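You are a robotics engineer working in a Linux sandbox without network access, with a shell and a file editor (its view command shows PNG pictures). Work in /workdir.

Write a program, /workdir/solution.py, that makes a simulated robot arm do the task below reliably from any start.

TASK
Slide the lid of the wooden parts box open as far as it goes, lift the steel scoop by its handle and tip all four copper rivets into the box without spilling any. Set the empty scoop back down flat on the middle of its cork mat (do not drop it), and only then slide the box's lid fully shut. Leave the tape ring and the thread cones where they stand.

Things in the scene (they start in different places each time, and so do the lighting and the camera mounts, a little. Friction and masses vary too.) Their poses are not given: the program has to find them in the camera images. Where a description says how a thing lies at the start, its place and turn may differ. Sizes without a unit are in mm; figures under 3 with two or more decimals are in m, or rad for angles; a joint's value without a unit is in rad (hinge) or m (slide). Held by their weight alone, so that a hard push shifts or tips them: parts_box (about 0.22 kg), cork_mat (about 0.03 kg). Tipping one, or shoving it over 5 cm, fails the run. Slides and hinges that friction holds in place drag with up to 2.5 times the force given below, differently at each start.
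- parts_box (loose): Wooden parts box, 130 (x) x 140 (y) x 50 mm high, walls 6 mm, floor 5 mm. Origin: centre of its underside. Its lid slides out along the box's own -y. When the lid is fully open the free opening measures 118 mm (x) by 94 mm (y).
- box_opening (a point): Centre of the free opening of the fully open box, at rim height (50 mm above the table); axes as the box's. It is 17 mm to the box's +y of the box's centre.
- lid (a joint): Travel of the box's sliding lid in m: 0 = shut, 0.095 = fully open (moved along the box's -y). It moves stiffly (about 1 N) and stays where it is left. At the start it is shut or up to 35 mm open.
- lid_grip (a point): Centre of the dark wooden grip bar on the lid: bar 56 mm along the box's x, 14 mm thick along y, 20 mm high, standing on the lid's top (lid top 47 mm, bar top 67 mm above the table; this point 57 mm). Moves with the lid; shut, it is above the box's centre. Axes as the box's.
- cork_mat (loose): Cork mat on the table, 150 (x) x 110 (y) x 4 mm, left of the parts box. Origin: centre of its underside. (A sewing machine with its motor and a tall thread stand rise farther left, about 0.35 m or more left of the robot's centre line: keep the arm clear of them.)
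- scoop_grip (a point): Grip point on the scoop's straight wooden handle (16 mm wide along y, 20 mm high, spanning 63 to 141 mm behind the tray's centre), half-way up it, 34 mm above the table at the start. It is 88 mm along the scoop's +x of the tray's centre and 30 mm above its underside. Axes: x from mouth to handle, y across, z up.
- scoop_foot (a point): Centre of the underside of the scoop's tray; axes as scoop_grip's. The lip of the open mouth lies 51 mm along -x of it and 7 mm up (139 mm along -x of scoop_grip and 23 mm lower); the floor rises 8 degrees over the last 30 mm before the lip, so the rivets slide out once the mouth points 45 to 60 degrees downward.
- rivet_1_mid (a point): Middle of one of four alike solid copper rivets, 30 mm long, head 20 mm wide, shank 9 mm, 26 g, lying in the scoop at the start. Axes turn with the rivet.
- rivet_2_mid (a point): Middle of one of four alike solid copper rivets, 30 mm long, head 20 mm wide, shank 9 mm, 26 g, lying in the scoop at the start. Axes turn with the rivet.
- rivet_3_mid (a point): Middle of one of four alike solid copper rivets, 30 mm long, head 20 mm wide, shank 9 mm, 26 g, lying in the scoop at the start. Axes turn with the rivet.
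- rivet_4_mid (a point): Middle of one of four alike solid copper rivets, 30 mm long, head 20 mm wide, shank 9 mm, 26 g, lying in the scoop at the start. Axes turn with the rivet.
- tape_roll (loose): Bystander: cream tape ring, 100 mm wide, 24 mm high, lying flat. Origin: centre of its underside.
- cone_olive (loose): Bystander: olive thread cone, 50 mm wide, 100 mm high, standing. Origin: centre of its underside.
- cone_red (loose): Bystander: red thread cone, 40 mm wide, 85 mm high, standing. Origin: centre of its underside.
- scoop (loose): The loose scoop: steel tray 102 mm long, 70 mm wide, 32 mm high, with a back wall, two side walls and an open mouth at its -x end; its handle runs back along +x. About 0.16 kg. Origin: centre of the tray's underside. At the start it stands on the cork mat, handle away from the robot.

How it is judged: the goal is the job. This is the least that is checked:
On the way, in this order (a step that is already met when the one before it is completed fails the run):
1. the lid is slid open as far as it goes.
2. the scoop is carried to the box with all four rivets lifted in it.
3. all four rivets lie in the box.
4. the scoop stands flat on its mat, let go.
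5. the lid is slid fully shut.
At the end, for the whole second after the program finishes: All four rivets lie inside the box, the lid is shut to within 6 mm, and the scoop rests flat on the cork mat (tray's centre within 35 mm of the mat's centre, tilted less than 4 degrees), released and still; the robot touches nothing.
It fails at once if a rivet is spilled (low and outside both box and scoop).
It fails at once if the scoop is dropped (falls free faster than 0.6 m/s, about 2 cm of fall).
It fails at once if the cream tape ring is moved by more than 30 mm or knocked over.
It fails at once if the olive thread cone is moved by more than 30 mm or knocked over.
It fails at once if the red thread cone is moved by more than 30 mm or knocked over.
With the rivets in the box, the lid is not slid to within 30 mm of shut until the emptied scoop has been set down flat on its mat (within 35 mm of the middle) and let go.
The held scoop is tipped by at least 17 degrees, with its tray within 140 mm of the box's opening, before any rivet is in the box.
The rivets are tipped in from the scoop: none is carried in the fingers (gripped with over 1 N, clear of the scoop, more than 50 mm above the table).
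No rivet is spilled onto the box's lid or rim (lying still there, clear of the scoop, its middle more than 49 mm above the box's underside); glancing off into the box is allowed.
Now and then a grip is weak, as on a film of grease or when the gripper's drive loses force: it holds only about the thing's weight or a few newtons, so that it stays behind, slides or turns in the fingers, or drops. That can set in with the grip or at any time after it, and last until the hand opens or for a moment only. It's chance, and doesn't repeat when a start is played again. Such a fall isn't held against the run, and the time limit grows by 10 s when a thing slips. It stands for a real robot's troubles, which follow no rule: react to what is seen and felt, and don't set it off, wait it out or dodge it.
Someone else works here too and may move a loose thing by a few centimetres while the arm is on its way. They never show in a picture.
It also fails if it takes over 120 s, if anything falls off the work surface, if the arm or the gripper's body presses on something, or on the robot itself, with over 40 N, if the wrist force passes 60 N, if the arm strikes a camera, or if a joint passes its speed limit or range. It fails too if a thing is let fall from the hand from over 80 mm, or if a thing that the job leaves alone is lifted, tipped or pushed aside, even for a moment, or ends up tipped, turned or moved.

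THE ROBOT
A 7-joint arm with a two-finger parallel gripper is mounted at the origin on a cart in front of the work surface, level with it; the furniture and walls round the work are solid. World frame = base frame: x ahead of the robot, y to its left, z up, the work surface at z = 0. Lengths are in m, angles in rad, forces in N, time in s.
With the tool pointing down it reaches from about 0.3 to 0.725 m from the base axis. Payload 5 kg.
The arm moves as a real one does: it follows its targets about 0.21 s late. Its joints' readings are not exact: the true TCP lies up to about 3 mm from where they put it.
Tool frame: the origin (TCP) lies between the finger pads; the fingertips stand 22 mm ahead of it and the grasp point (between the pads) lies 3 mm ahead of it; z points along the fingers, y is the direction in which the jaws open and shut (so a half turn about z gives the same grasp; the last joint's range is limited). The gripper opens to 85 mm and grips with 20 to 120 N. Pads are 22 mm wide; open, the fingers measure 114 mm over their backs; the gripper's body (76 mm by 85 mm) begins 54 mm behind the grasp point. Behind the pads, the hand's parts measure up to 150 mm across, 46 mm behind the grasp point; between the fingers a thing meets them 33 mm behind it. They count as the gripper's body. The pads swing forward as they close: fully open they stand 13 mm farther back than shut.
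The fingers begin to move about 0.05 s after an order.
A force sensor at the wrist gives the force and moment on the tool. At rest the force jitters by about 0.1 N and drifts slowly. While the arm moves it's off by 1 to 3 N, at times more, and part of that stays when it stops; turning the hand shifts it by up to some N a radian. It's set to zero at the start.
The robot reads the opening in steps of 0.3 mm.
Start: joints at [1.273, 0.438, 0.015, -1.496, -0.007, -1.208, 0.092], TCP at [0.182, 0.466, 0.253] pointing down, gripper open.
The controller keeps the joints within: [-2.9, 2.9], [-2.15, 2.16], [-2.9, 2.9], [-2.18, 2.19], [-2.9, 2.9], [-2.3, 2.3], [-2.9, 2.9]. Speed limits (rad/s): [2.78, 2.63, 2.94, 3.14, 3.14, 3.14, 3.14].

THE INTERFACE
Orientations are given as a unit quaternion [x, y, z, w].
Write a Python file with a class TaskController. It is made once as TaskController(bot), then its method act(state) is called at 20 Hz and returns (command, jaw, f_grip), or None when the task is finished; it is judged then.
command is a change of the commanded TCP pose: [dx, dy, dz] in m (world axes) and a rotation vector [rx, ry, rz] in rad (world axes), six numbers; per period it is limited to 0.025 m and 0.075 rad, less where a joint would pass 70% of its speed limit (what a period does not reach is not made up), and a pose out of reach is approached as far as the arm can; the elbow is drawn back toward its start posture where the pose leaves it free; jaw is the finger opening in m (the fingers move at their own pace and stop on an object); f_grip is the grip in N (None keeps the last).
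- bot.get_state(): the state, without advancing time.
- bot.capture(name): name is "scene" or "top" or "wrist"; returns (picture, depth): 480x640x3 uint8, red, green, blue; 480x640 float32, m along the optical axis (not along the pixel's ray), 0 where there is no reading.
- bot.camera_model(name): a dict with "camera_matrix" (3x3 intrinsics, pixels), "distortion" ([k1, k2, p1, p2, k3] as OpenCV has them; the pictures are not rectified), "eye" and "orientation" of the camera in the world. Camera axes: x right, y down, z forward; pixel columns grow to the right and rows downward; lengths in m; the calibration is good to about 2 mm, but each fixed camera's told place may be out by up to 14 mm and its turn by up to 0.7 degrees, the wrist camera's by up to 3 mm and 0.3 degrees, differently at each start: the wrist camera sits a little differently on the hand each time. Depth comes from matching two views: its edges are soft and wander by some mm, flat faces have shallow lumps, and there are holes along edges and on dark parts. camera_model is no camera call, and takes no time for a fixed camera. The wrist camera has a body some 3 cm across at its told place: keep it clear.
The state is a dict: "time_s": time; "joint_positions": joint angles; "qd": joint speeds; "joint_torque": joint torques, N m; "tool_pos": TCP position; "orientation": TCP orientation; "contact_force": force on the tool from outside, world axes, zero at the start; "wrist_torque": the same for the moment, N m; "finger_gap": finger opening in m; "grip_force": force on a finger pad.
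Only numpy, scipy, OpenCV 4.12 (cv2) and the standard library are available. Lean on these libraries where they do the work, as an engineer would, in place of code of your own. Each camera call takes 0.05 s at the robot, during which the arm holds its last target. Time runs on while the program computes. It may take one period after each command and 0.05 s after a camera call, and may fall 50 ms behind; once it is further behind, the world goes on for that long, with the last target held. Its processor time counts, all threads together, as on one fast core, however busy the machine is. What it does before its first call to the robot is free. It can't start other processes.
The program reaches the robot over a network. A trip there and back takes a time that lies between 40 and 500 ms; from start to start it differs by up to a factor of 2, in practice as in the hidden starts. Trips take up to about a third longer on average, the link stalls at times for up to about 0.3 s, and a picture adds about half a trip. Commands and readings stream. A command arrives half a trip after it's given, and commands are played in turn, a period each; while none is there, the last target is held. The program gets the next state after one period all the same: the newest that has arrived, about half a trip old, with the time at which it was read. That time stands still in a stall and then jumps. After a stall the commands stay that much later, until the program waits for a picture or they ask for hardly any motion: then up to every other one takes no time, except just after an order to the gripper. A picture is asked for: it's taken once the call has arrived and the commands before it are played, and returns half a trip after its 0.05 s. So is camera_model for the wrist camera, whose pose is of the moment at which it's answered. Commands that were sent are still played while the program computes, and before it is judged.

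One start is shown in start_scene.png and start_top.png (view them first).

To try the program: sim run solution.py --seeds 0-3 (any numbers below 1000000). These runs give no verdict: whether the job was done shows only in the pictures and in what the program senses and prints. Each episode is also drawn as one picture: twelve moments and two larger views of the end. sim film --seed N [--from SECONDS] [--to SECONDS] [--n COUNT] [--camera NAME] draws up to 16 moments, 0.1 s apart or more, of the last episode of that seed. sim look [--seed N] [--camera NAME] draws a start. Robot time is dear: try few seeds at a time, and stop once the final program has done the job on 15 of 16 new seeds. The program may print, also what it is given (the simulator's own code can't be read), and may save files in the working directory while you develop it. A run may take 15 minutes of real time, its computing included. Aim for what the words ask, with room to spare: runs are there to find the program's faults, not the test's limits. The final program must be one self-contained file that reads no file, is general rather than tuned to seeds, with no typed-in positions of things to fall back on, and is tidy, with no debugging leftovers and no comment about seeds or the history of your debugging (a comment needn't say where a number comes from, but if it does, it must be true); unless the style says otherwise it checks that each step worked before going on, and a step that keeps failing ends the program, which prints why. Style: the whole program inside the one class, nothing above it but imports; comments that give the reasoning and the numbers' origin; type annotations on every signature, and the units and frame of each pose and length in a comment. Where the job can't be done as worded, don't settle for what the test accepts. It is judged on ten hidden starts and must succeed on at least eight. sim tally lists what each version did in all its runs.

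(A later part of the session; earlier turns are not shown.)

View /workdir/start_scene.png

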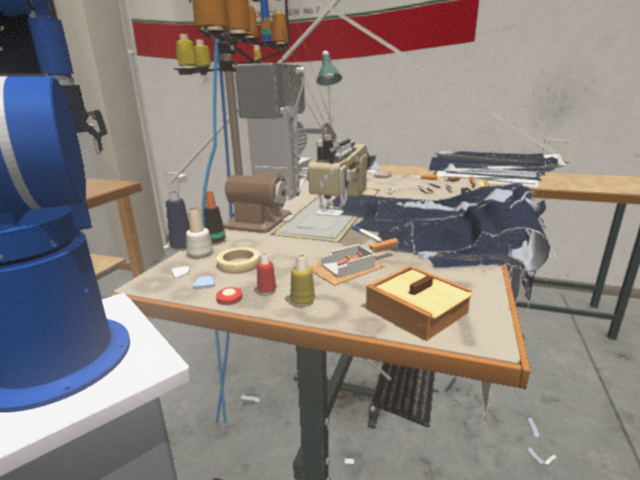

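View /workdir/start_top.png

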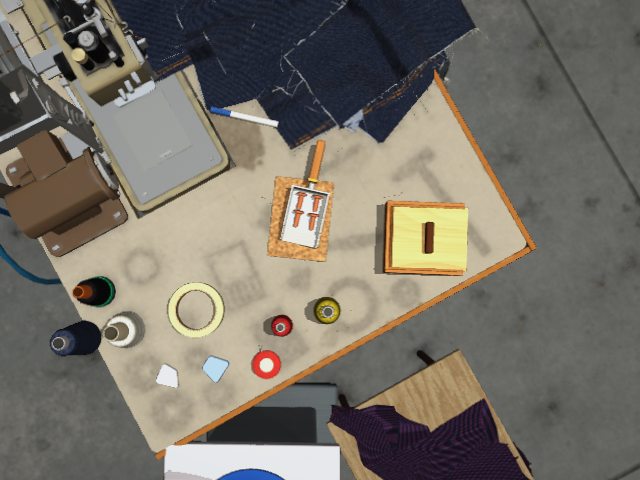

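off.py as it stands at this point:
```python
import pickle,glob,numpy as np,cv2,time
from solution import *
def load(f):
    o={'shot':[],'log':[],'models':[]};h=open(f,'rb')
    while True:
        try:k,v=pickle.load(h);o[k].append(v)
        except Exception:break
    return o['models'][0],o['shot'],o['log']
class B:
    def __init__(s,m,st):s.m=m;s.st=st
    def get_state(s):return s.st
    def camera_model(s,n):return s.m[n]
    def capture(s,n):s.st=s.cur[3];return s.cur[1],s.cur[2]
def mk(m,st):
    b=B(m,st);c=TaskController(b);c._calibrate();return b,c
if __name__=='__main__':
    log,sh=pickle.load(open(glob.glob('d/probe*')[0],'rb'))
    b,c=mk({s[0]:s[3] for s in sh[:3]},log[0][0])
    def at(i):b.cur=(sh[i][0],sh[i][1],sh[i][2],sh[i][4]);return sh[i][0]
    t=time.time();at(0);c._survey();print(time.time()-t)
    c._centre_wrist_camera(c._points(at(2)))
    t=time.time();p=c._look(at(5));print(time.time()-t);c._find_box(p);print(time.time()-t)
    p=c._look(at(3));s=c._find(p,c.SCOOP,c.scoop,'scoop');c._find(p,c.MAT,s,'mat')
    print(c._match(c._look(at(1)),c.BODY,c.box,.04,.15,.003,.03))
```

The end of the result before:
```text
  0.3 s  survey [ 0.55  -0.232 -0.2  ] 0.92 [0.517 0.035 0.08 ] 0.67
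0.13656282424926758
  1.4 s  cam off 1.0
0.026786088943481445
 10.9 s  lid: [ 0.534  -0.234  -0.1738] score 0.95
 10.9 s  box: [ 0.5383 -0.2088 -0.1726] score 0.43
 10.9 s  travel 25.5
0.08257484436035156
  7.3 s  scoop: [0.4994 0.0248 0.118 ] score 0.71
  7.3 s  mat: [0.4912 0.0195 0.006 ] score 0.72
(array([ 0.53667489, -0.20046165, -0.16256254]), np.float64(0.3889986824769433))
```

```bash
cd /workdir; cat > go.sh <<'E'
cat solution.py dbg.py > dev.py; sim run dev.py --seeds $1
E
sh go.sh 2,3
```

```text
seed 2: ran (35.34 s, 0.67 s of it while the program computed)
  peaks (forces smoothed over 0.04 s; joint_speed as a share of its limit): {'wrist_N': 10.57, 'joint_speed': 0.25}; upsets: ['parts_box was moved 19 mm at 4.7 s']
  printed:
      0.7 s  survey [ 0.549 -0.229 -0.15 ] 0.88 [0.515 0.035 0.08 ] 0.65
      1.3 s  cam off 1.0
    d/r_1799224790063.pk
      7.3 s  lid: [ 0.5516 -0.2433 -0.1586] score 0.93
      7.3 s  box: [ 0.5518 -0.2486 -0.1752] score 0.51
      7.3 s  travel -5.2
      9.1 s  lid: [ 0.5532 -0.2428 -0.1803] score 0.91
      9.1 s  box: [ 0.5583 -0.2156 -0.1683] score 0.50
      9.1 s  travel 27.7
     11.3 s  gap 12.7 force 50
     16.2 s  lid: [ 0.542  -0.3112 -0.1712] score 0.89
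     16.2 s  box: [ 0.5472 -0.2853 -0.1668] score 0.57
     16.2 s  travel 26.4
     18.2 s  lid: [ 0.5422 -0.3111 -0.1773] score 0.92
     18.2 s  box: [ 0.5476 -0.2838 -0.1698] score 0.49
     18.2 s  travel 27.9
     20.3 s  gap 12.7 force 52
     24.9 s  lid: [ 0.5301 -0.3793 -0.159 ] score 0.88
     24.9 s  box: [ 0.5351 -0.3532 -0.1635] score 0.58
     24.9 s  travel 26.6
     26.9 s  lid: [ 0.5303 -0.3793 -0.1765] score 0.92
     26.9 s  box: [ 0.5357 -0.352  -0.1672] score 0.50
     26.9 s  travel 27.8
     28.9 s  gap 12.5 force 52
     33.9 s  lid: [ 0.5187 -0.4474 -0.1506] score 0.88
     33.9 s  box: [ 0.5242 -0.421  -0.1626] score 0.56
     33.9 s  travel 27.0
    Stopped at 33.4 s: lid
seed 3: ran (31.24 s, 0.43 s of it while the program computed)
  peaks (forces smoothed over 0.04 s; joint_speed as a share of its limit): {'wrist_N': 59.34, 'joint_speed': 0.33}; upsets: ['parts_box was moved 25 mm at 4.3 s']
  printed:
      0.5 s  survey [ 0.601 -0.325  0.   ] 0.87 [ 0.622 -0.068 -0.16 ] 0.57
      1.0 s  cam off 0.8
    d/r_1799224789608.pk
      7.0 s  lid: [ 0.5858 -0.2966  0.0351] score 0.93
      7.0 s  box: [ 0.586  -0.2953  0.0471] score 0.56
      7.0 s  travel 1.2
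      8.7 s  lid: [ 0.5869 -0.2949  0.042 ] score 0.92
      8.7 s  box: [ 0.5873 -0.2937  0.0521] score 0.52
      8.7 s  travel 1.2
     10.6 s  gap 12.7 force 53
     15.7 s  lid: [ 0.5913 -0.3898  0.0677] score 0.88
     15.7 s  box: [ 0.5917 -0.3848  0.0557] score 0.65
     15.7 s  travel 4.9
     17.5 s  lid: [ 0.5918 -0.3897  0.0492] score 0.91
     17.5 s  box: [ 0.5926 -0.3846  0.0537] score 0.49
     17.5 s  travel 5.1
     19.7 s  gap 12.7 force 52
     24.5 s  not settled 0.0025115046642475557 0.006441273663205542
     29.8 s  lid: [ 0.6176 -0.5529 -0.2323] score 0.00
    Stopped at 29.4 s: cannot see the lid
seed 2 drawn, picture: /workdir/pics/film_3_2.png
seed 3 drawn, picture: /workdir/pics/film_3_3.png
2 run
```

```bash
cd /workdir; cat > tr.py <<'E'
import sys
from off import *
m,sh,log=load(sys.argv[1]);a,b=float(sys.argv[2]),float(sys.argv[3]);k=int(sys.argv[4]) if len(sys.argv)>4 else 3
np.set_printoptions(suppress=True,linewidth=200)
for st,p,q,j in [l for l in log if a<=l[0]['time_s']<=b][::k]:
    r=Rotation.from_quat(st['orientation'])
    print('%.2f'%st['time_s'],(st['tool_pos']*1000).round(1),(p*1000).round(1),'F',st['contact_force'].round(1),'Mtool',r.inv().apply(st['wrist_torque']).round(2),'%.1f %.0f'%(st['finger_gap']*1000,st['grip_force']))
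E
python3 tr.py d/r_1799224789608.pk 8.7 15;python3 tr.py d/r_1799224789608.pk 19.5 25
```

View /workdir/pics/film_3_3.png

```text
8.80 [ 586.6 -294.2   94.4] [ 586.  -296.3   91.9] F [ 0.2 -1.3 -0.4] Mtool [-0.01 -0.    0.01] 85.0 0
8.93 [ 586.6 -294.2   94.4] [ 586.6 -295.4   80.5] F [ 0.4 -1.2 -0.4] Mtool [-0.01 -0.    0.01] 85.0 0
9.09 [ 585.9 -295.3   94.3] [ 586.9 -294.9   74. ] F [ 0.4 -1.2 -0.3] Mtool [-0.01 -0.01  0.02] 85.0 0
9.25 [ 587.1 -296.6   93.1] [ 586.9 -294.9   74. ] F [-0.1 -1.4  0. ] Mtool [-0.02 -0.01  0.02] 85.0 0
9.35 [ 588.3 -296.2   89.6] [ 586.9 -294.9   74. ] F [-0.  -1.5  0.2] Mtool [-0.02 -0.01  0.02] 85.0 0
9.55 [ 586.7 -294.5   76.4] [ 586.9 -294.9   74. ] F [ 0.3 -1.8 -0.2] Mtool [-0.02 -0.01  0.  ] 85.0 0
9.69 [ 587.  -294.2   74.4] [ 586.9 -294.9   74. ] F [ 0.3 -1.5 -0.1] Mtool [-0.01  0.    0.01] 85.0 0
9.84 [ 586.8 -294.6   74. ] [ 586.9 -294.9   74. ] F [ 0.3 -1.5 -0.2] Mtool [-0.02 -0.    0.01] 85.0 0
10.00 [ 586.6 -294.6   73.6] [ 586.9 -294.9   74. ] F [ 0.3 -1.5 -0.2] Mtool [-0.02 -0.01  0.01] 67.1 0
10.14 [ 586.6 -294.4   73.2] [ 586.9 -294.9   74. ] F [ 0.2 -1.3 -0.1] Mtool [-0.01 -0.    0.03] 46.0 0
10.30 [ 586.5 -294.4   72.9] [ 586.9 -294.9   74. ] F [ 0.2 -1.7 -0.1] Mtool [-0.02 -0.01  0.01] 21.1 0
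10.44 [ 586.6 -294.6   73. ] [ 586.9 -294.9   74. ] F [-3.1  0.6 15.6] Mtool [ 0.39 -0.57 -0.01] 12.7 53
10.59 [ 586.6 -295.    72.9] [ 586.9 -294.9   74. ] F [-4.6  0.7 18.4] Mtool [ 0.41 -0.86 -0.01] 12.7 53
10.73 [ 586.7 -295.3   72.9] [ 587.  -296.3   74. ] F [-5.7  0.5 20.5] Mtool [ 0.44 -1.12 -0.02] 12.7 53
10.90 [ 586.7 -295.4   72.9] [ 587.2 -300.4   74. ] F [-5.7  0.4 25.7] Mtool [ 0.42 -1.08 -0.01] 12.7 54
11.05 [ 586.6 -295.4   72.9] [ 587.5 -306.9   74. ] F [-1.9 -1.3 19. ] Mtool [-0.02 -0.39  0.01] 12.7 53
11.20 [ 586.6 -296.1   72.9] [ 588.  -315.6   74. ] F [-0.8  1.2 25. ] Mtool [ 0.42 -0.15 -0.03] 12.7 54
11.35 [ 586.8 -298.1   73. ] [ 588.5 -325.8   74. ] F [-0.9  1.   7.3] Mtool [ 0.38 -0.26 -0.04] 12.7 52
11.49 [ 587.8 -302.7   75. ] [ 589.1 -337.    74. ] F [-0.4 -1.2 -2.9] Mtool [-0.01 -0.03  0.01] 12.7 50
11.64 [ 589.  -310.8   76.3] [ 589.7 -348.5   74. ] F [ 0.7 -1.7 -2.2] Mtool [-0.03 -0.    0.  ] 12.7 50
11.78 [ 588.6 -319.3   74.6] [ 590.3 -359.7   74. ] F [-0.3 -1.4 -2.9] Mtool [-0.02 -0.02  0.01] 12.7 50
11.94 [ 588.9 -330.5   74.2] [ 590.8 -369.9   74. ] F [ 0.8 -0.7 -2.6] Mtool [-0.02 -0.02  0.02] 12.7 50
12.07 [ 589.5 -339.9   74.5] [ 591.2 -378.6   74. ] F [ 0.2 -1.7 -2.7] Mtool [-0.03 -0.01  0.01] 12.7 50
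12.24 [ 590.2 -353.1   74.5] [ 591.6 -385.1   74. ] F [ 0.2 -1.5 -2.1] Mtool [-0.03 -0.01  0.  ] 12.7 50
12.40 [ 590.8 -364.3   74.4] [ 591.8 -389.2   74. ] F [ 0.4 -1.4 -1.9] Mtool [-0.03 -0.01  0.01] 12.7 50
12.53 [ 591.2 -372.2   74.4] [ 591.9 -390.6   74. ] F [ 0.2 -1.6 -2.2] Mtool [-0.02 -0.01  0.01] 12.7 50
12.69 [ 591.6 -380.8   74.3] [ 591.9 -390.6   74. ] F [ 0.1 -1.3 -2.2] Mtool [-0.04 -0.01  0.01] 12.7 50
12.83 [ 591.9 -386.    74.3] [ 591.9 -390.6   74. ] F [ 0.  -1.6 -2.4] Mtool [-0.04 -0.01  0.02] 12.7 50
12.99 [ 592.  -389.1   74.3] [ 591.9 -390.6   74. ] F [ 0.4 -1.4 -2.7] Mtool [-0.04 -0.02  0.01] 12.7 50
13.15 [ 592.  -389.9   74.5] [ 591.9 -390.6   74. ] F [ 0.3 -1.4 -2.6] Mtool [-0.03 -0.01  0.01] 12.7 50
13.29 [ 592.1 -390.    74.6] [ 591.9 -390.6   74. ] F [ 0.1 -1.2 -1.8] Mtool [ 0. -0.  0.] 14.0 3
13.44 [ 592.2 -390.3   74.7] [ 591.9 -390.6   74. ] F [ 0.4 -1.3 -0.4] Mtool [-0.01 -0.01  0.01] 35.9 0
13.60 [ 592.2 -390.4   74.6] [ 591.9 -390.6   77.4] F [ 0.3 -1.3 -0.7] Mtool [-0.02 -0.01  0.01] 59.5 0
13.75 [ 592.3 -390.5   74.6] [ 591.9 -390.6   92. ] F [ 0.3 -1.3 -0.4] Mtool [-0.02 -0.01  0.02] 80.1 0
13.90 [ 592.3 -390.5   74.6] [ 591.9 -390.6  106.6] F [ 0.2 -1.3 -0.5] Mtool [-0.01 -0.   -0.  ] 85.0 0
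14.03 [ 590.5 -389.4   74.5] [ 591.6 -390.   110.5] F [-0.3 -1.  -0.4] Mtool [-0.02 -0.01  0.01] 85.0 0
14.19 [ 589.5 -388.5   82.7] [ 587.  -381.1  117.3] F [ 0.3 -1.6 -1.3] Mtool [-0.02 -0.    0.02] 85.0 0
14.32 [ 591.9 -390.1   99.8] [ 578.4 -364.5  130.1] F [ 0.5 -1.3  0.1] Mtool [-0.02 -0.01  0.02] 85.0 0
14.48 [ 593.2 -390.9  111.2] [ 568.8 -345.8  144.6] F [ 0.5 -1.5 -0.6] Mtool [-0.04  0.01  0.02] 85.0 0
14.64 [ 586.9 -382.6  115.6] [ 561.3 -331.2  155.8] F [-0.2 -1.7 -1. ] Mtool [-0.01 -0.03  0.01] 85.0 0
14.78 [ 579.7 -371.   124.3] [ 558.5 -325.7  160. ] F [ 0.3 -1.8 -0.5] Mtool [-0.05 -0.    0.  ] 85.0 0
14.93 [ 570.7 -353.5  140.3] [ 558.5 -325.7  160. ] F [-0.5 -1.9 -0.1] Mtool [-0.02 -0.02  0.02] 85.0 0
14.93 [ 570.7 -353.5  140.3] [ 558.5 -325.7  160. ] F [-0.5 -1.9 -0.1] Mtool [-0.02 -0.02  0.02] 85.0 0
19.51 [ 591.5 -389.8   74. ] [ 591.8 -389.7   74. ] F [ 0.5 -0.3 11.8] Mtool [0.2  0.03 0.02] 12.7 52
19.63 [ 591.5 -389.8   74. ] [ 591.8 -389.7   74. ] F [ 0.3 -0.1 10.8] Mtool [0.23 0.01 0.02] 12.7 52
19.79 [ 591.5 -389.8   74. ] [ 591.9 -391.2   74. ] F [ 0.4 -0.2 10.9] Mtool [ 0.23  0.01 -0.01] 12.7 52
19.94 [ 591.5 -389.8   74. ] [ 592.1 -395.6   74. ] F [ 0.3 -0.1 10.9] Mtool [0.23 0.   0.  ] 12.7 52
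20.06 [ 591.5 -389.8   74. ] [ 592.5 -402.5   74. ] F [ 0.3 -0.1 10.9] Mtool [ 0.22  0.02 -0.01] 12.7 52
20.23 [ 591.4 -390.1   74. ] [ 593.  -411.6   74. ] F [1.4 0.8 7.9] Mtool [0.43 0.27 0.02] 12.7 52
20.38 [ 592.1 -394.    75.4] [ 593.6 -422.2   74. ] F [ 0.9 -1.6 -2.9] Mtool [0.01 0.06 0.02] 12.7 51
20.55 [ 592.  -402.6   76. ] [ 594.2 -433.7   74. ] F [ 0.6 -1.8 -2. ] Mtool [-0.03 -0.    0.01] 12.7 51
20.70 [ 592.9 -409.2   74.3] [ 594.8 -445.3   74. ] F [-0.5 -1.7 -2.7] Mtool [ 0.   -0.    0.02] 12.7 51
20.85 [ 593.5 -419.4   74.4] [ 595.4 -456.3   74. ] F [ 0.5 -1.7 -2.2] Mtool [-0.01  0.    0.02] 12.7 51
21.01 [ 594.1 -431.4   74.6] [ 595.9 -465.9   74. ] F [ 0.3 -1.  -2.7] Mtool [-0.03 -0.02  0.01] 12.7 51
21.16 [ 594.7 -443.    74.7] [ 596.3 -473.6   74. ] F [ 0.7 -1.3 -2.4] Mtool [-0.02 -0.02 -0.  ] 12.7 51
21.31 [ 595.2 -454.3   74.8] [ 596.6 -478.9   74. ] F [ 0.4 -1.3 -2.8] Mtool [-0.03 -0.    0.01] 12.7 51
21.45 [ 595.5 -464.2   75. ] [ 596.7 -481.3   74. ] F [ 0.1 -0.9 -2.3] Mtool [-0.02 -0.01  0.  ] 12.7 51
21.60 [ 595.3 -473.9   75.3] [ 596.7 -481.5   74. ] F [-0.2 -1.5 -1.8] Mtool [-0.04 -0.01  0.01] 12.7 51
21.75 [ 596.3 -479.1   73.6] [ 596.7 -481.5   74. ] F [-4.  -0.3 37.3] Mtool [ 1.02 -1.01 -0.1 ] 12.7 57
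21.91 [ 597.8 -482.1   71.9] [ 596.7 -481.5   74. ] F [10.1 -3.4 59.7] Mtool [ 0.31  1.51 -0.08] 12.7 66
22.05 [ 595.5 -481.8   72.6] [ 596.7 -481.5   74. ] F [11.6 -1.8 37.5] Mtool [0.12 1.87 0.12] 12.7 58
22.20 [ 594.9 -482.4   72.6] [ 596.7 -481.5   74. ] F [12.2 -0.9 40.2] Mtool [0.44 2.05 0.11] 12.7 59
22.33 [ 594.9 -482.5   72.5] [ 596.7 -481.5   74. ] F [11.7 -1.2 41.5] Mtool [0.41 1.96 0.11] 12.7 60
22.48 [ 595.  -482.5   72.5] [ 596.7 -481.5   74. ] F [11.7 -1.2 41.8] Mtool [0.42 1.96 0.11] 12.7 60
22.66 [ 595.  -482.5   72.5] [ 596.7 -481.5   74. ] F [11.7 -1.2 42.1] Mtool [0.42 1.94 0.1 ] 12.7 60
22.78 [ 595.  -482.5   72.5] [ 596.7 -481.5   74. ] F [11.7 -1.3 42.3] Mtool [0.41 1.94 0.09] 12.7 60
22.95 [ 595.  -482.5   72.5] [ 596.7 -481.5   74. ] F [11.7 -1.3 42.5] Mtool [0.42 1.94 0.1 ] 12.7 60
23.11 [ 595.  -482.6   72.5] [ 596.7 -481.5   74. ] F [11.7 -1.3 42.6] Mtool [0.41 1.93 0.09] 12.7 60
23.22 [ 595.  -482.6   72.5] [ 596.7 -481.5   74. ] F [11.8 -1.3 42.6] Mtool [0.41 1.93 0.1 ] 12.7 60
23.40 [ 595.  -482.6   72.5] [ 596.7 -481.5   74. ] F [11.8 -1.3 42.6] Mtool [0.41 1.93 0.1 ] 12.7 60
23.53 [ 595.  -482.6   72.5] [ 596.7 -481.5   74. ] F [11.7 -1.3 42.7] Mtool [0.41 1.94 0.09] 12.7 60
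23.69 [ 595.  -482.6   72.5] [ 596.7 -481.5   74. ] F [11.7 -1.4 42.7] Mtool [0.41 1.95 0.11] 12.7 60
23.85 [ 595.  -482.6   72.5] [ 596.7 -481.5   74. ] F [11.7 -1.3 42.7] Mtool [0.4  1.94 0.11] 12.7 60
24.01 [ 595.  -482.6   72.5] [ 596.7 -481.5   74. ] F [11.8 -1.3 42.8] Mtool [0.4  1.92 0.09] 12.7 60
24.14 [ 595.  -482.6   72.5] [ 596.7 -481.5   74. ] F [11.8 -1.3 42.7] Mtool [0.41 1.94 0.1 ] 12.7 60
24.30 [ 595.  -482.6   72.5] [ 596.7 -481.5   74. ] F [11.7 -1.3 42.8] Mtool [0.4  1.94 0.1 ] 12.7 60
24.45 [ 595.  -482.6   72.5] [ 596.7 -481.5   74. ] F [11.7 -1.4 42.7] Mtool [0.4  1.93 0.1 ] 12.7 60
24.60 [ 595.  -482.6   72.5] [ 596.7 -481.5   74. ] F [11.8 -1.3 42.8] Mtool [0.42 1.94 0.11] 12.7 60
24.75 [ 595.  -482.6   72.5] [ 596.7 -481.5   74. ] F [11.7 -1.3 42.8] Mtool [0.4  1.94 0.1 ] 12.7 60
24.88 [ 594.6 -482.3   71.8] [ 596.7 -481.5   74. ] F [-1.3 -1.2 -2.5] Mtool [ 0.01 -0.11  0.02] 17.4 0
```

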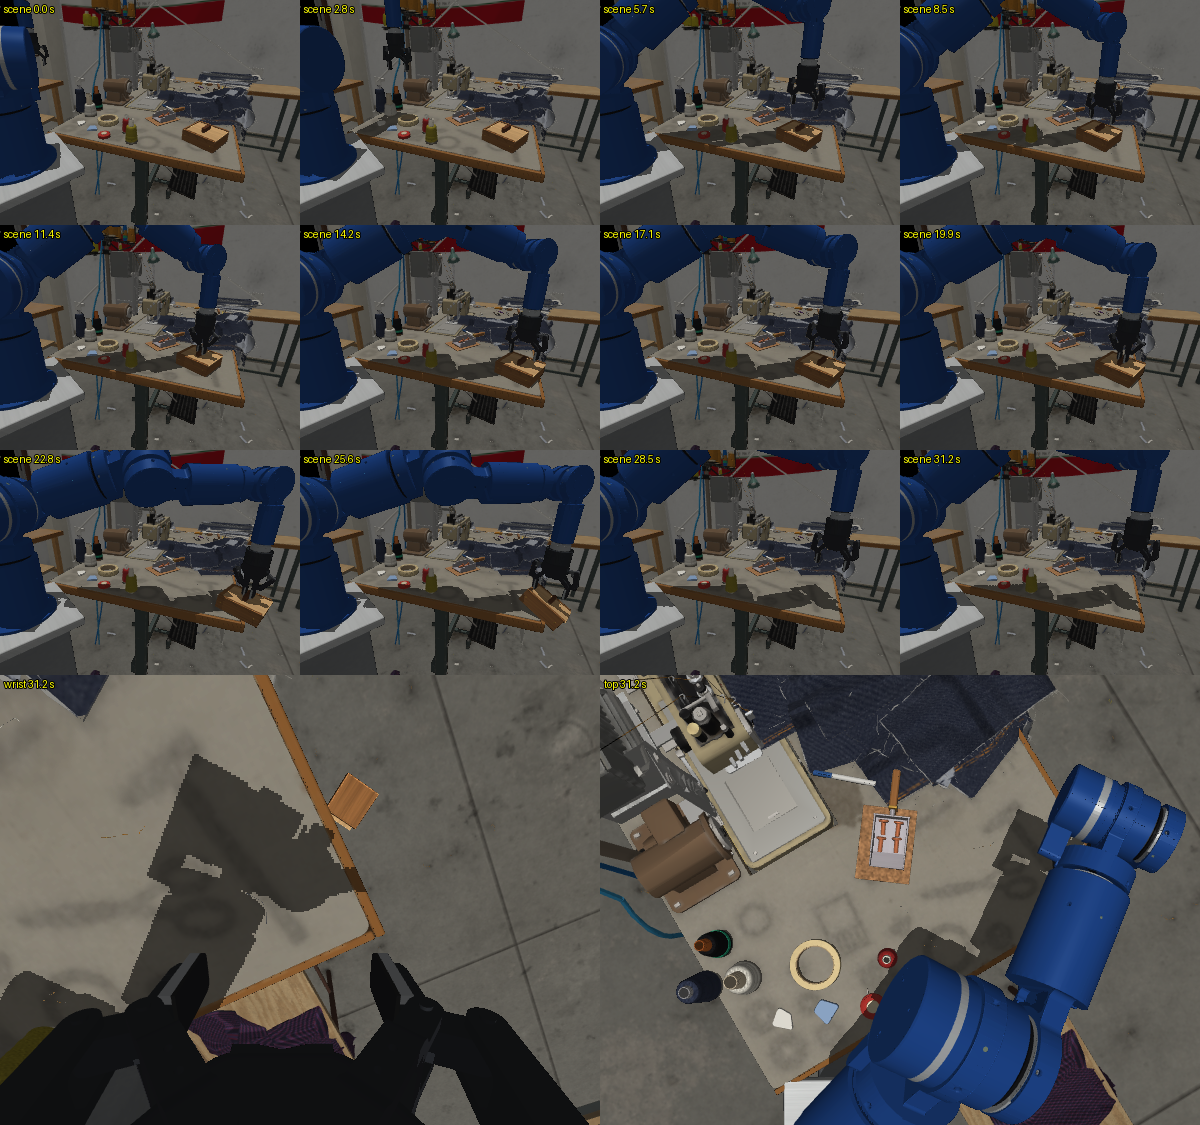

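```bash
cd /workdir; cat > exp.py <<'E'

def _job(self):
    self._calibrate(); self._survey(); self._centre_wrist_camera(self._points("wrist"))
    yield from self._move(np.r_[0.4, 0.1, self.pos[2]], self._down(0.3), 0.25)
    yield from self._view_box(0.02)
    for goal,dz,speed,force in ((0.09,0.001,0.025,40),(0.005,0.001,0.025,40),(0.09,0.002,0.025,20),(0.005,0.002,0.04,20)):
        yield from self._go(self.lid[:2], 0.095, self.lid[2])
        travel = self._find_box(self._look("wrist"))
        yield from self._go(self.lid[:2], 0.075, self.lid[2],0.03)
        yield from self._grip(force)
        z=self.state['tool_pos'][2]; a=np.r_[self.lid[:2],z-dz]; b=np.r_[self._at(self.lid,0,travel-goal),z-dz]
        yield from self._rise(z-dz); yield from self._wait(0.8)
        n=int(abs(goal-travel)/speed*20); up=0
        for i in range(n+20):
            if self.state['contact_force'][2]>38: up+=0.0002
            yield self._send(a+(b-a)*min(1,i/n)+[0,0,up],self.rot)
        self.lid[:2]=self.pos[:2]
        yield from self._release(); yield from self._rise(0.1)
    yield from self._view_box(0.02)
_Base._job=_job
E
cat solution.py dbg.py exp.py > dev.py; sim run dev.py --seeds 2; python3 tr.py $(ls -t d/r_*|head -1) 9.5 60 4 | awk '$NF>0'
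```

```text
seed 2: stopped at 22.64 s: the force at the wrist passed 60 N (22.64 s, 0.38 s of it while the program computed)
  peaks (forces smoothed over 0.04 s; joint_speed as a share of its limit): {'wrist_N': 60.24, 'joint_speed': 0.25}; upsets: ['parts_box was moved 19 mm at 4.7 s']
  printed:
      0.7 s  survey [ 0.549 -0.229 -0.15 ] 0.88 [0.515 0.035 0.08 ] 0.65
      1.3 s  cam off 1.0
    d/r_1799224933554.pk
      7.3 s  lid: [ 0.5518 -0.2436 -0.162 ] score 0.93
      7.3 s  box: [ 0.5522 -0.2484 -0.1703] score 0.51
      7.3 s  travel -4.7
      9.1 s  lid: [ 0.553  -0.243  -0.1859] score 0.91
      9.1 s  box: [ 0.5582 -0.2156 -0.1699] score 0.50
      9.1 s  travel 27.8
     11.5 s  gap 13.0 force 44
     18.6 s  lid: [ 0.5432 -0.3046 -0.1791] score 0.91
     18.6 s  box: [ 0.5508 -0.2624 -0.1731] score 0.45
     18.6 s  travel 42.8
     21.0 s  gap 12.7 force 43
seed 2 drawn, picture: /workdir/pics/film_4_2.png
1 run
11.32 [ 552.5 -242.5   73.6] [ 553. -243.   75.] F [-4.7  1.2 16.8] Mtool [ 0.34 -0.6  -0.  ] 13.0 44
11.49 [ 552.7 -242.8   73.7] [ 553.  -243.    74.4] F [-3.5 -0.3  9.1] Mtool [ 0.09 -0.32 -0.03] 13.0 44
11.72 [ 552.6 -242.7   73.7] [ 553.  -243.    72.7] F [-0.  -1.9  7.6] Mtool [-0.15  0.34  0.02] 12.7 43
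11.92 [ 552.5 -242.7   73.7] [ 553.  -243.    72.7] F [-0.2 -1.9  7.5] Mtool [-0.14  0.34  0.02] 12.7 43
12.10 [ 552.6 -242.9   73.5] [ 553.  -243.    72.7] F [-6.1  1.6 26.3] Mtool [ 0.36 -0.94  0.01] 13.0 46
12.30 [ 552.5 -243.6   73.4] [ 553.  -243.    72.7] F [-8.9  2.1 38.9] Mtool [ 0.4  -1.46 -0.01] 13.0 47
12.53 [ 552.5 -244.    73.4] [ 552.8 -244.2   73.1] F [-10.6   2.2  44.3] Mtool [ 0.41 -1.77 -0.01] 13.0 48
12.73 [ 552.5 -244.    73.4] [ 551.9 -249.2   73.3] F [-9.1  0.6 38.1] Mtool [ 0.13 -1.43 -0.02] 13.0 47
12.93 [ 552.5 -244.    73.4] [ 551.1 -254.2   73.9] F [-8.8  0.5 37.9] Mtool [ 0.12 -1.37 -0.02] 13.0 47
13.10 [ 552.4 -244.9   73.4] [ 550.2 -259.2   74.3] F [-6.4  1.9 39.8] Mtool [ 0.39 -1.   -0.08] 13.0 47
13.30 [ 551.6 -248.6   73.4] [ 549.4 -264.2   75.1] F [ 3.5  0.5 43.6] Mtool [ 0.4   0.97 -0.1 ] 13.0 48
13.53 [ 550.6 -253.8   73.6] [ 548.5 -269.2   75.1] F [-0.9  1.1 15.5] Mtool [ 0.35  0.04 -0.06] 13.0 44
13.72 [ 550.1 -258.6   74.2] [ 547.6 -274.2   75.1] F [-1.8 -0.9 -2.6] Mtool [-0.04  0.04  0.03] 12.7 42
13.91 [ 550.4 -264.1   77. ] [ 546.8 -279.2   75.1] F [-1.7 -0.8 -2. ] Mtool [-0.03 -0.    0.02] 12.7 42
14.12 [ 548.9 -269.3   76. ] [ 545.9 -284.2   75.1] F [-1.6 -0.7 -2.3] Mtool [-0.04  0.    0.02] 12.7 42
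14.32 [ 547.8 -274.2   75.4] [ 545.1 -289.2   75.1] F [-1.5 -0.4 -2.4] Mtool [-0.04 -0.01  0.02] 12.7 42
14.53 [ 546.9 -279.5   75.7] [ 544.2 -294.2   75.1] F [-2.  -0.9 -2.6] Mtool [-0.05  0.    0.03] 12.7 42
14.70 [ 546.2 -283.6   75.6] [ 543.4 -299.2   75.1] F [-1.6 -0.8 -2. ] Mtool [-0.04 -0.01  0.02] 12.7 42
14.92 [ 545.2 -289.1   75.6] [ 542.5 -304.2   75.1] F [-2.3 -0.8 -2.2] Mtool [-0.03  0.    0.02] 12.7 42
15.11 [ 544.4 -293.9   75.6] [ 542.5 -304.2   75.1] F [-2.5 -0.5 -2.1] Mtool [-0.03  0.02  0.02] 12.7 42
15.32 [ 543.5 -299.1   75.6] [ 542.5 -304.2   75.1] F [-2.  -0.6 -1.8] Mtool [-0.04 -0.01  0.03] 12.7 42
15.50 [ 542.8 -303.1   75.5] [ 542.5 -304.2   75.1] F [-2.  -0.7 -1.8] Mtool [-0.06  0.    0.02] 12.7 42
15.72 [ 542.6 -303.8   75.5] [ 542.5 -304.2   75.1] F [-1.8 -0.7 -1.9] Mtool [-0.03 -0.01  0.03] 12.7 42
15.89 [ 542.7 -303.6   75.4] [ 542.5 -304.2   75.1] F [-1.9 -0.6 -1.9] Mtool [-0.05 -0.01  0.03] 12.7 42
16.12 [ 542.8 -303.7   75.4] [ 542.5 -304.2   75.1] F [-2.  -0.5 -1.9] Mtool [-0.03 -0.01  0.03] 12.7 42
20.82 [ 543.  -305.    75.7] [ 543.2 -304.6   75. ] F [-2.7 -1.   6.1] Mtool [-0.03 -0.14  0.02] 12.7 44
21.03 [ 543.2 -304.9   75.7] [ 543.2 -304.6   74.7] F [-2.4 -2.2  5.4] Mtool [-0.23 -0.06  0.03] 12.7 43
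21.23 [ 543.1 -304.9   75.7] [ 543.2 -304.6   74.7] F [-2.4 -2.1  5.4] Mtool [-0.23 -0.07  0.02] 12.7 43
21.44 [ 543.2 -304.9   75.7] [ 543.2 -304.6   74.7] F [-2.4 -2.2  5.4] Mtool [-0.23 -0.06  0.02] 12.7 43
21.62 [ 543.2 -304.9   75.7] [ 543.2 -304.6   74.7] F [-2.4 -2.2  5.4] Mtool [-0.24 -0.05  0.01] 12.7 43
21.83 [ 543.2 -304.9   75.7] [ 543.2 -304.6   74.7] F [-2.4 -2.2  5.4] Mtool [-0.24 -0.06  0.02] 12.7 43
22.02 [ 543.2 -304.9   75.7] [ 543.8 -300.8   74.7] F [-2.5 -2.2  5.5] Mtool [-0.23 -0.07  0.02] 12.7 43
22.24 [ 543.2 -304.9   75.7] [ 544.7 -295.9   74.7] F [-2.3 -2.2  5.5] Mtool [-0.23 -0.05  0.03] 12.7 43
22.41 [ 543.3 -304.4   75.6] [ 545.6 -290.9   74.7] F [-5.3 -2.9 19. ] Mtool [-0.35 -0.59 -0.02] 12.7 45
```

```bash
cd /workdir; cat > exp.py <<'E'

def _job(self):
    self._calibrate(); self._survey(); self._centre_wrist_camera(self._points("wrist"))
    yield from self._move(np.r_[0.4, 0.1, self.pos[2]], self._down(0.3), 0.25)
    yield from self._view_box(0.02)
    self.force=20
    for goal,dz,speed,jaw in ((0.09,0.008,0.03,0.0148),(0.03,0.008,0.03,0.0148),(0.05,0.0,0.03,0.0148),(0.09,0.006,0.03,0.0135),(0,0,0,0)):
        yield from self._go(self.lid[:2], 0.095, self.lid[2])
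        travel = self._find_box(self._look("wrist"))
        yield from self._go(self.lid[:2], 0.081, self.lid[2],0.03)
        if not speed:
            for j in (.016,.015,.0145,.014,.0135,.013,.012,.011):
                self.jaw=j; yield from self._wait(1.2 if j>.0155 else .6); self._say(f"{j} {self.state['finger_gap']} {self.state['grip_force']}")
            yield from self._release(); yield from self._rise(0.1)
            return
        self.jaw=jaw; yield from self._wait(1.2)
        z=.081; a=np.r_[self.lid[:2],z]; b=np.r_[self._at(self.lid,0,travel-goal),z-dz]
        n=int(abs(goal-travel)/speed*20)
        for i in range(n+20):
            if self.state['contact_force'][2]>20: self.jaw=0.03
            yield self._send(a+(b-a)*min(1,i/n),self.rot)
        self.lid[:2]=self.pos[:2]
        yield from self._release(); yield from self._rise(0.1)
_Base._job=_job
E
cat solution.py dbg.py exp.py > dev.py; sim run dev.py --seeds 2; python3 tr.py $(ls -t d/r_*|head -1) 9.5 40 4 | awk '$(NF-1)<20'
```

```text
seed 2: ran (47.23 s, 0.62 s of it while the program computed)
  peaks (forces smoothed over 0.04 s; joint_speed as a share of its limit): {'wrist_N': 22.09, 'joint_speed': 0.25}; upsets: ['parts_box was moved 19 mm at 4.7 s']
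  printed:
      0.7 s  survey [ 0.549 -0.229 -0.15 ] 0.88 [0.515 0.035 0.08 ] 0.65
      1.3 s  cam off 1.0
    d/r_1799225027786.pk
      7.3 s  lid: [ 0.5518 -0.2436 -0.162 ] score 0.93
      7.3 s  box: [ 0.5522 -0.2484 -0.1703] score 0.51
      7.3 s  travel -4.7
      9.1 s  lid: [ 0.553  -0.2425 -0.1887] score 0.91
      9.1 s  box: [ 0.5583 -0.2152 -0.1671] score 0.50
      9.1 s  travel 27.9
     17.3 s  lid: [ 0.5418 -0.303  -0.1748] score 0.91
     17.3 s  box: [ 0.5476 -0.2759 -0.1748] score 0.49
     17.3 s  travel 27.8
     23.2 s  lid: [ 0.5414 -0.3053 -0.1814] score 0.92
     23.2 s  box: [ 0.5466 -0.2779 -0.1734] score 0.49
     23.2 s  travel 27.8
     29.9 s  lid: [ 0.538  -0.327  -0.1816] score 0.92
     29.9 s  box: [ 0.544  -0.2998 -0.1776] score 0.50
     29.9 s  travel 27.8
     37.9 s  lid: [ 0.5291 -0.3796 -0.1723] score 0.90
     37.9 s  box: [ 0.5388 -0.3319 -0.1798] score 0.45
     37.9 s  travel 48.6
     40.3 s  0.016 0.01612 0.0
     40.9 s  0.015 0.015079999999999998 0.0
     41.5 s  0.0145 0.014559999999999998 0.0
     42.1 s  0.014 0.014039999999999999 0.4086486669257283
     42.7 s  0.0135 0.013779999999999999 8.689209669828415
     43.3 s  0.013 0.01326 17.349170744419098
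     43.8 s  0.012 0.01326 20.500946044921875
     44.5 s  0.011 0.01326 20.50092726945877
seed 2 drawn, picture: /workdir/pics/film_5_2.png
1 run
11.12 [ 552.4 -242.    79.6] [ 553.  -242.5   81. ] F [-1.8 -1.1  0. ] Mtool [0.01 0.01 0.02] 18.5 0
11.33 [ 552.3 -241.9   79.3] [ 553.  -242.5   81. ] F [-1.9 -1.2 -0.1] Mtool [ 0.   -0.01  0.01] 14.8 0
11.49 [ 552.9 -242.1   80.8] [ 552.7 -244.    80.8] F [-1.9 -1.2 -0.1] Mtool [0.   0.01 0.02] 14.8 0
11.73 [ 553.1 -242.2   81.5] [ 551.7 -250.    80. ] F [-1.8 -1.  -0.1] Mtool [0.01 0.01 0.01] 14.8 0
11.93 [ 553.1 -242.2   81.4] [ 550.7 -256.    79.2] F [-1.7 -1.   0. ] Mtool [0.01 0.01 0.03] 14.8 0
12.11 [ 552.7 -243.8   81.4] [ 549.7 -262.    78.5] F [-1.6 -0.2  0.2] Mtool [0.13 0.03 0.03] 14.8 0
12.30 [ 550.8 -249.1   81.2] [ 548.7 -267.9   77.7] F [-1.4 -0.5  0.5] Mtool [0.1  0.03 0.02] 14.8 0
12.54 [ 552.6 -257.5   83. ] [ 547.7 -273.9   76.9] F [-1.6 -0.7  0.3] Mtool [0.09 0.   0.02] 14.8 0
12.73 [ 550.9 -262.7   79.6] [ 546.7 -279.9   76.1] F [-1.2 -0.6  0.4] Mtool [0.11 0.01 0.02] 14.8 0
12.93 [ 549.1 -268.4   78.1] [ 545.7 -285.9   75.3] F [-1.8 -0.5  0.5] Mtool [0.1  0.   0.03] 14.8 0
13.12 [ 548.  -273.9   77.6] [ 544.7 -291.8   74.6] F [-1.5 -0.4  0.5] Mtool [0.09 0.01 0.02] 14.8 0
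13.31 [ 546.9 -279.5   76.7] [ 543.7 -297.8   73.8] F [-1.7  0.1  0.4] Mtool [ 0.1  -0.01  0.02] 14.8 0
13.54 [ 545.7 -286.5   75.7] [ 542.6 -303.8   73. ] F [-2.  -0.2  0.4] Mtool [0.11 0.01 0.04] 14.8 0
13.73 [ 544.7 -292.2   75. ] [ 542.6 -303.8   73. ] F [-1.7 -0.4  0.2] Mtool [0.1  0.   0.02] 14.8 0
13.93 [ 543.7 -298.2   74.2] [ 542.6 -303.8   73. ] F [-1.4 -0.3  0.4] Mtool [ 0.11 -0.    0.02] 14.8 0
14.12 [ 542.8 -302.8   73.5] [ 542.6 -303.8   73. ] F [-1.5 -0.5  0.2] Mtool [0.07 0.02 0.02] 14.8 0
14.33 [ 542.7 -303.3   73.4] [ 542.6 -303.8   73. ] F [-1.6 -0.6 -0. ] Mtool [0.02 0.02 0.03] 14.8 0
14.54 [ 542.9 -303.3   73.3] [ 542.6 -303.8   73. ] F [-1.7 -0.8 -0.1] Mtool [0.01 0.   0.02] 14.8 0
14.71 [ 542.9 -303.4   73.3] [ 542.6 -303.8   73. ] F [-1.6 -0.2  0.3] Mtool [ 0.09 -0.03  0.02] 14.8 0
19.18 [ 541.8 -302.9   81.4] [ 541.8 -303.    81. ] F [-1.9 -0.6 -0. ] Mtool [0.01 0.   0.03] 14.8 0
19.38 [ 541.7 -302.9   81.3] [ 541.8 -303.    81. ] F [-1.9 -0.6 -0.1] Mtool [0.01 0.01 0.02] 14.8 0
19.59 [ 541.7 -302.8   81.3] [ 541.4 -305.3   73. ] F [-2.  -0.7 -0.1] Mtool [-0.01  0.01  0.02] 14.8 0
19.77 [ 541.6 -302.8   81.3] [ 541.4 -305.3   73. ] F [-1.9 -0.6  0. ] Mtool [0.   0.02 0.02] 14.8 0
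19.98 [ 542.  -303.    81.2] [ 541.4 -305.3   73. ] F [-2.2 -0.6 -0. ] Mtool [ 0.03 -0.01  0.04] 14.8 0
20.19 [ 542.4 -303.3   75.5] [ 541.4 -305.3   73. ] F [-1.8 -0.8 -0.1] Mtool [0.02 0.01 0.02] 14.8 0
20.37 [ 541.9 -303.7   73.5] [ 541.4 -305.3   73. ] F [-1.9 -0.8 -0.3] Mtool [0.04 0.01 0.02] 14.8 0
20.58 [ 541.2 -305.2   73.5] [ 541.4 -305.3   73. ] F [-1.6 -0.6 -0.5] Mtool [0.08 0.01 0.01] 14.8 0
20.77 [ 541.1 -305.5   73.5] [ 541.4 -305.3   73. ] F [-1.5 -0.6 -0.4] Mtool [0.07 0.01 0.03] 14.8 0
25.06 [ 542.  -304.5   81.4] [ 541.4 -305.3   81. ] F [-2.2 -2.9  0.6] Mtool [-0.39 -0.01  0.04] 15.6 1
25.32 [ 541.3 -305.4   81.6] [ 541.4 -305.3   81. ] F [-1.8 -0.8 -0.6] Mtool [0.06 0.03 0.02] 14.8 0
25.52 [ 541.2 -305.5   81.6] [ 540.8 -308.4   81. ] F [-1.7 -0.7 -0.4] Mtool [0.06 0.01 0.02] 14.8 0
25.73 [ 541.1 -305.8   81.7] [ 539.7 -314.6   81. ] F [-1.8 -0.8 -0.4] Mtool [0.06 0.02 0.02] 14.8 0
25.93 [ 541.1 -305.8   81.7] [ 538.6 -320.9   81. ] F [-1.7 -0.6 -0.2] Mtool [0.07 0.02 0.02] 14.8 0
26.12 [ 539.9 -307.2   79.7] [ 537.5 -327.1   81. ] F [-2.1 -0.2  0.4] Mtool [ 0.16 -0.03  0.02] 14.8 0
26.32 [ 538.9 -317.8   81.2] [ 537.5 -327.1   81. ] F [-2.3 -0.5 -0.2] Mtool [0.07 0.01 0.02] 14.8 0
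26.37 [ 538.2 -319.8   81.4] [ 537.5 -327.1   81. ] F [-1.8 -0.6 -0.7] Mtool [0.08 0.01 0.03] 14.8 0
26.73 [ 537.7 -326.6   81.3] [ 537.5 -327.1   81. ] F [-2.  -0.9  0.3] Mtool [0.1  0.03 0.03] 14.8 0
26.91 [ 537.5 -326.9   81.4] [ 537.5 -327.1   81. ] F [-2.  -0.9 -0.1] Mtool [0.07 0.01 0.04] 14.8 0
27.12 [ 537.5 -327.    81.5] [ 537.5 -327.1   81. ] F [-2.1 -0.9 -0.2] Mtool [ 0.07 -0.    0.04] 14.8 0
27.28 [ 537.8 -326.6   81.5] [ 537.5 -327.1   81. ] F [-2.  -1.2 -0.2] Mtool [ 0.   -0.    0.02] 14.8 0
31.85 [ 538.3 -326.6   81.6] [ 538. -327.   81.] F [-1.5 -0.5 -0.4] Mtool [0.09 0.02 0.04] 13.8 9
32.05 [ 538.1 -326.6   81.5] [ 538. -327.   81.] F [-0.3 -0.5  6.2] Mtool [0.14 0.3  0.04] 13.8 9
32.22 [ 538.1 -326.6   81.5] [ 537.2 -331.4   80.6] F [-0.2 -0.5  6.2] Mtool [0.14 0.3  0.04] 13.8 9
32.46 [ 538.1 -326.6   81.5] [ 536.1 -337.4   80. ] F [-0.3 -0.5  6.2] Mtool [0.14 0.29 0.05] 13.8 9
32.64 [ 538.1 -326.6   81.5] [ 535.  -343.4   79.4] F [-0.3 -0.4  6.2] Mtool [0.14 0.3  0.03] 13.8 9
32.82 [ 537.6 -327.8   80.9] [ 534.  -349.4   78.8] F [-0.1  1.2 19.3] Mtool [0.42 0.28 0.05] 13.8 11
33.02 [ 536.6 -335.4   80.2] [ 532.9 -355.3   78.2] F [-5.2  1.7 21.6] Mtool [ 0.39 -0.68  0.02] 13.8 12
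33.25 [ 535.3 -344.    80. ] [ 531.8 -361.3   77.6] F [-2.2  0.6 21.1] Mtool [ 0.39 -0.07 -0.03] 13.8 12
```

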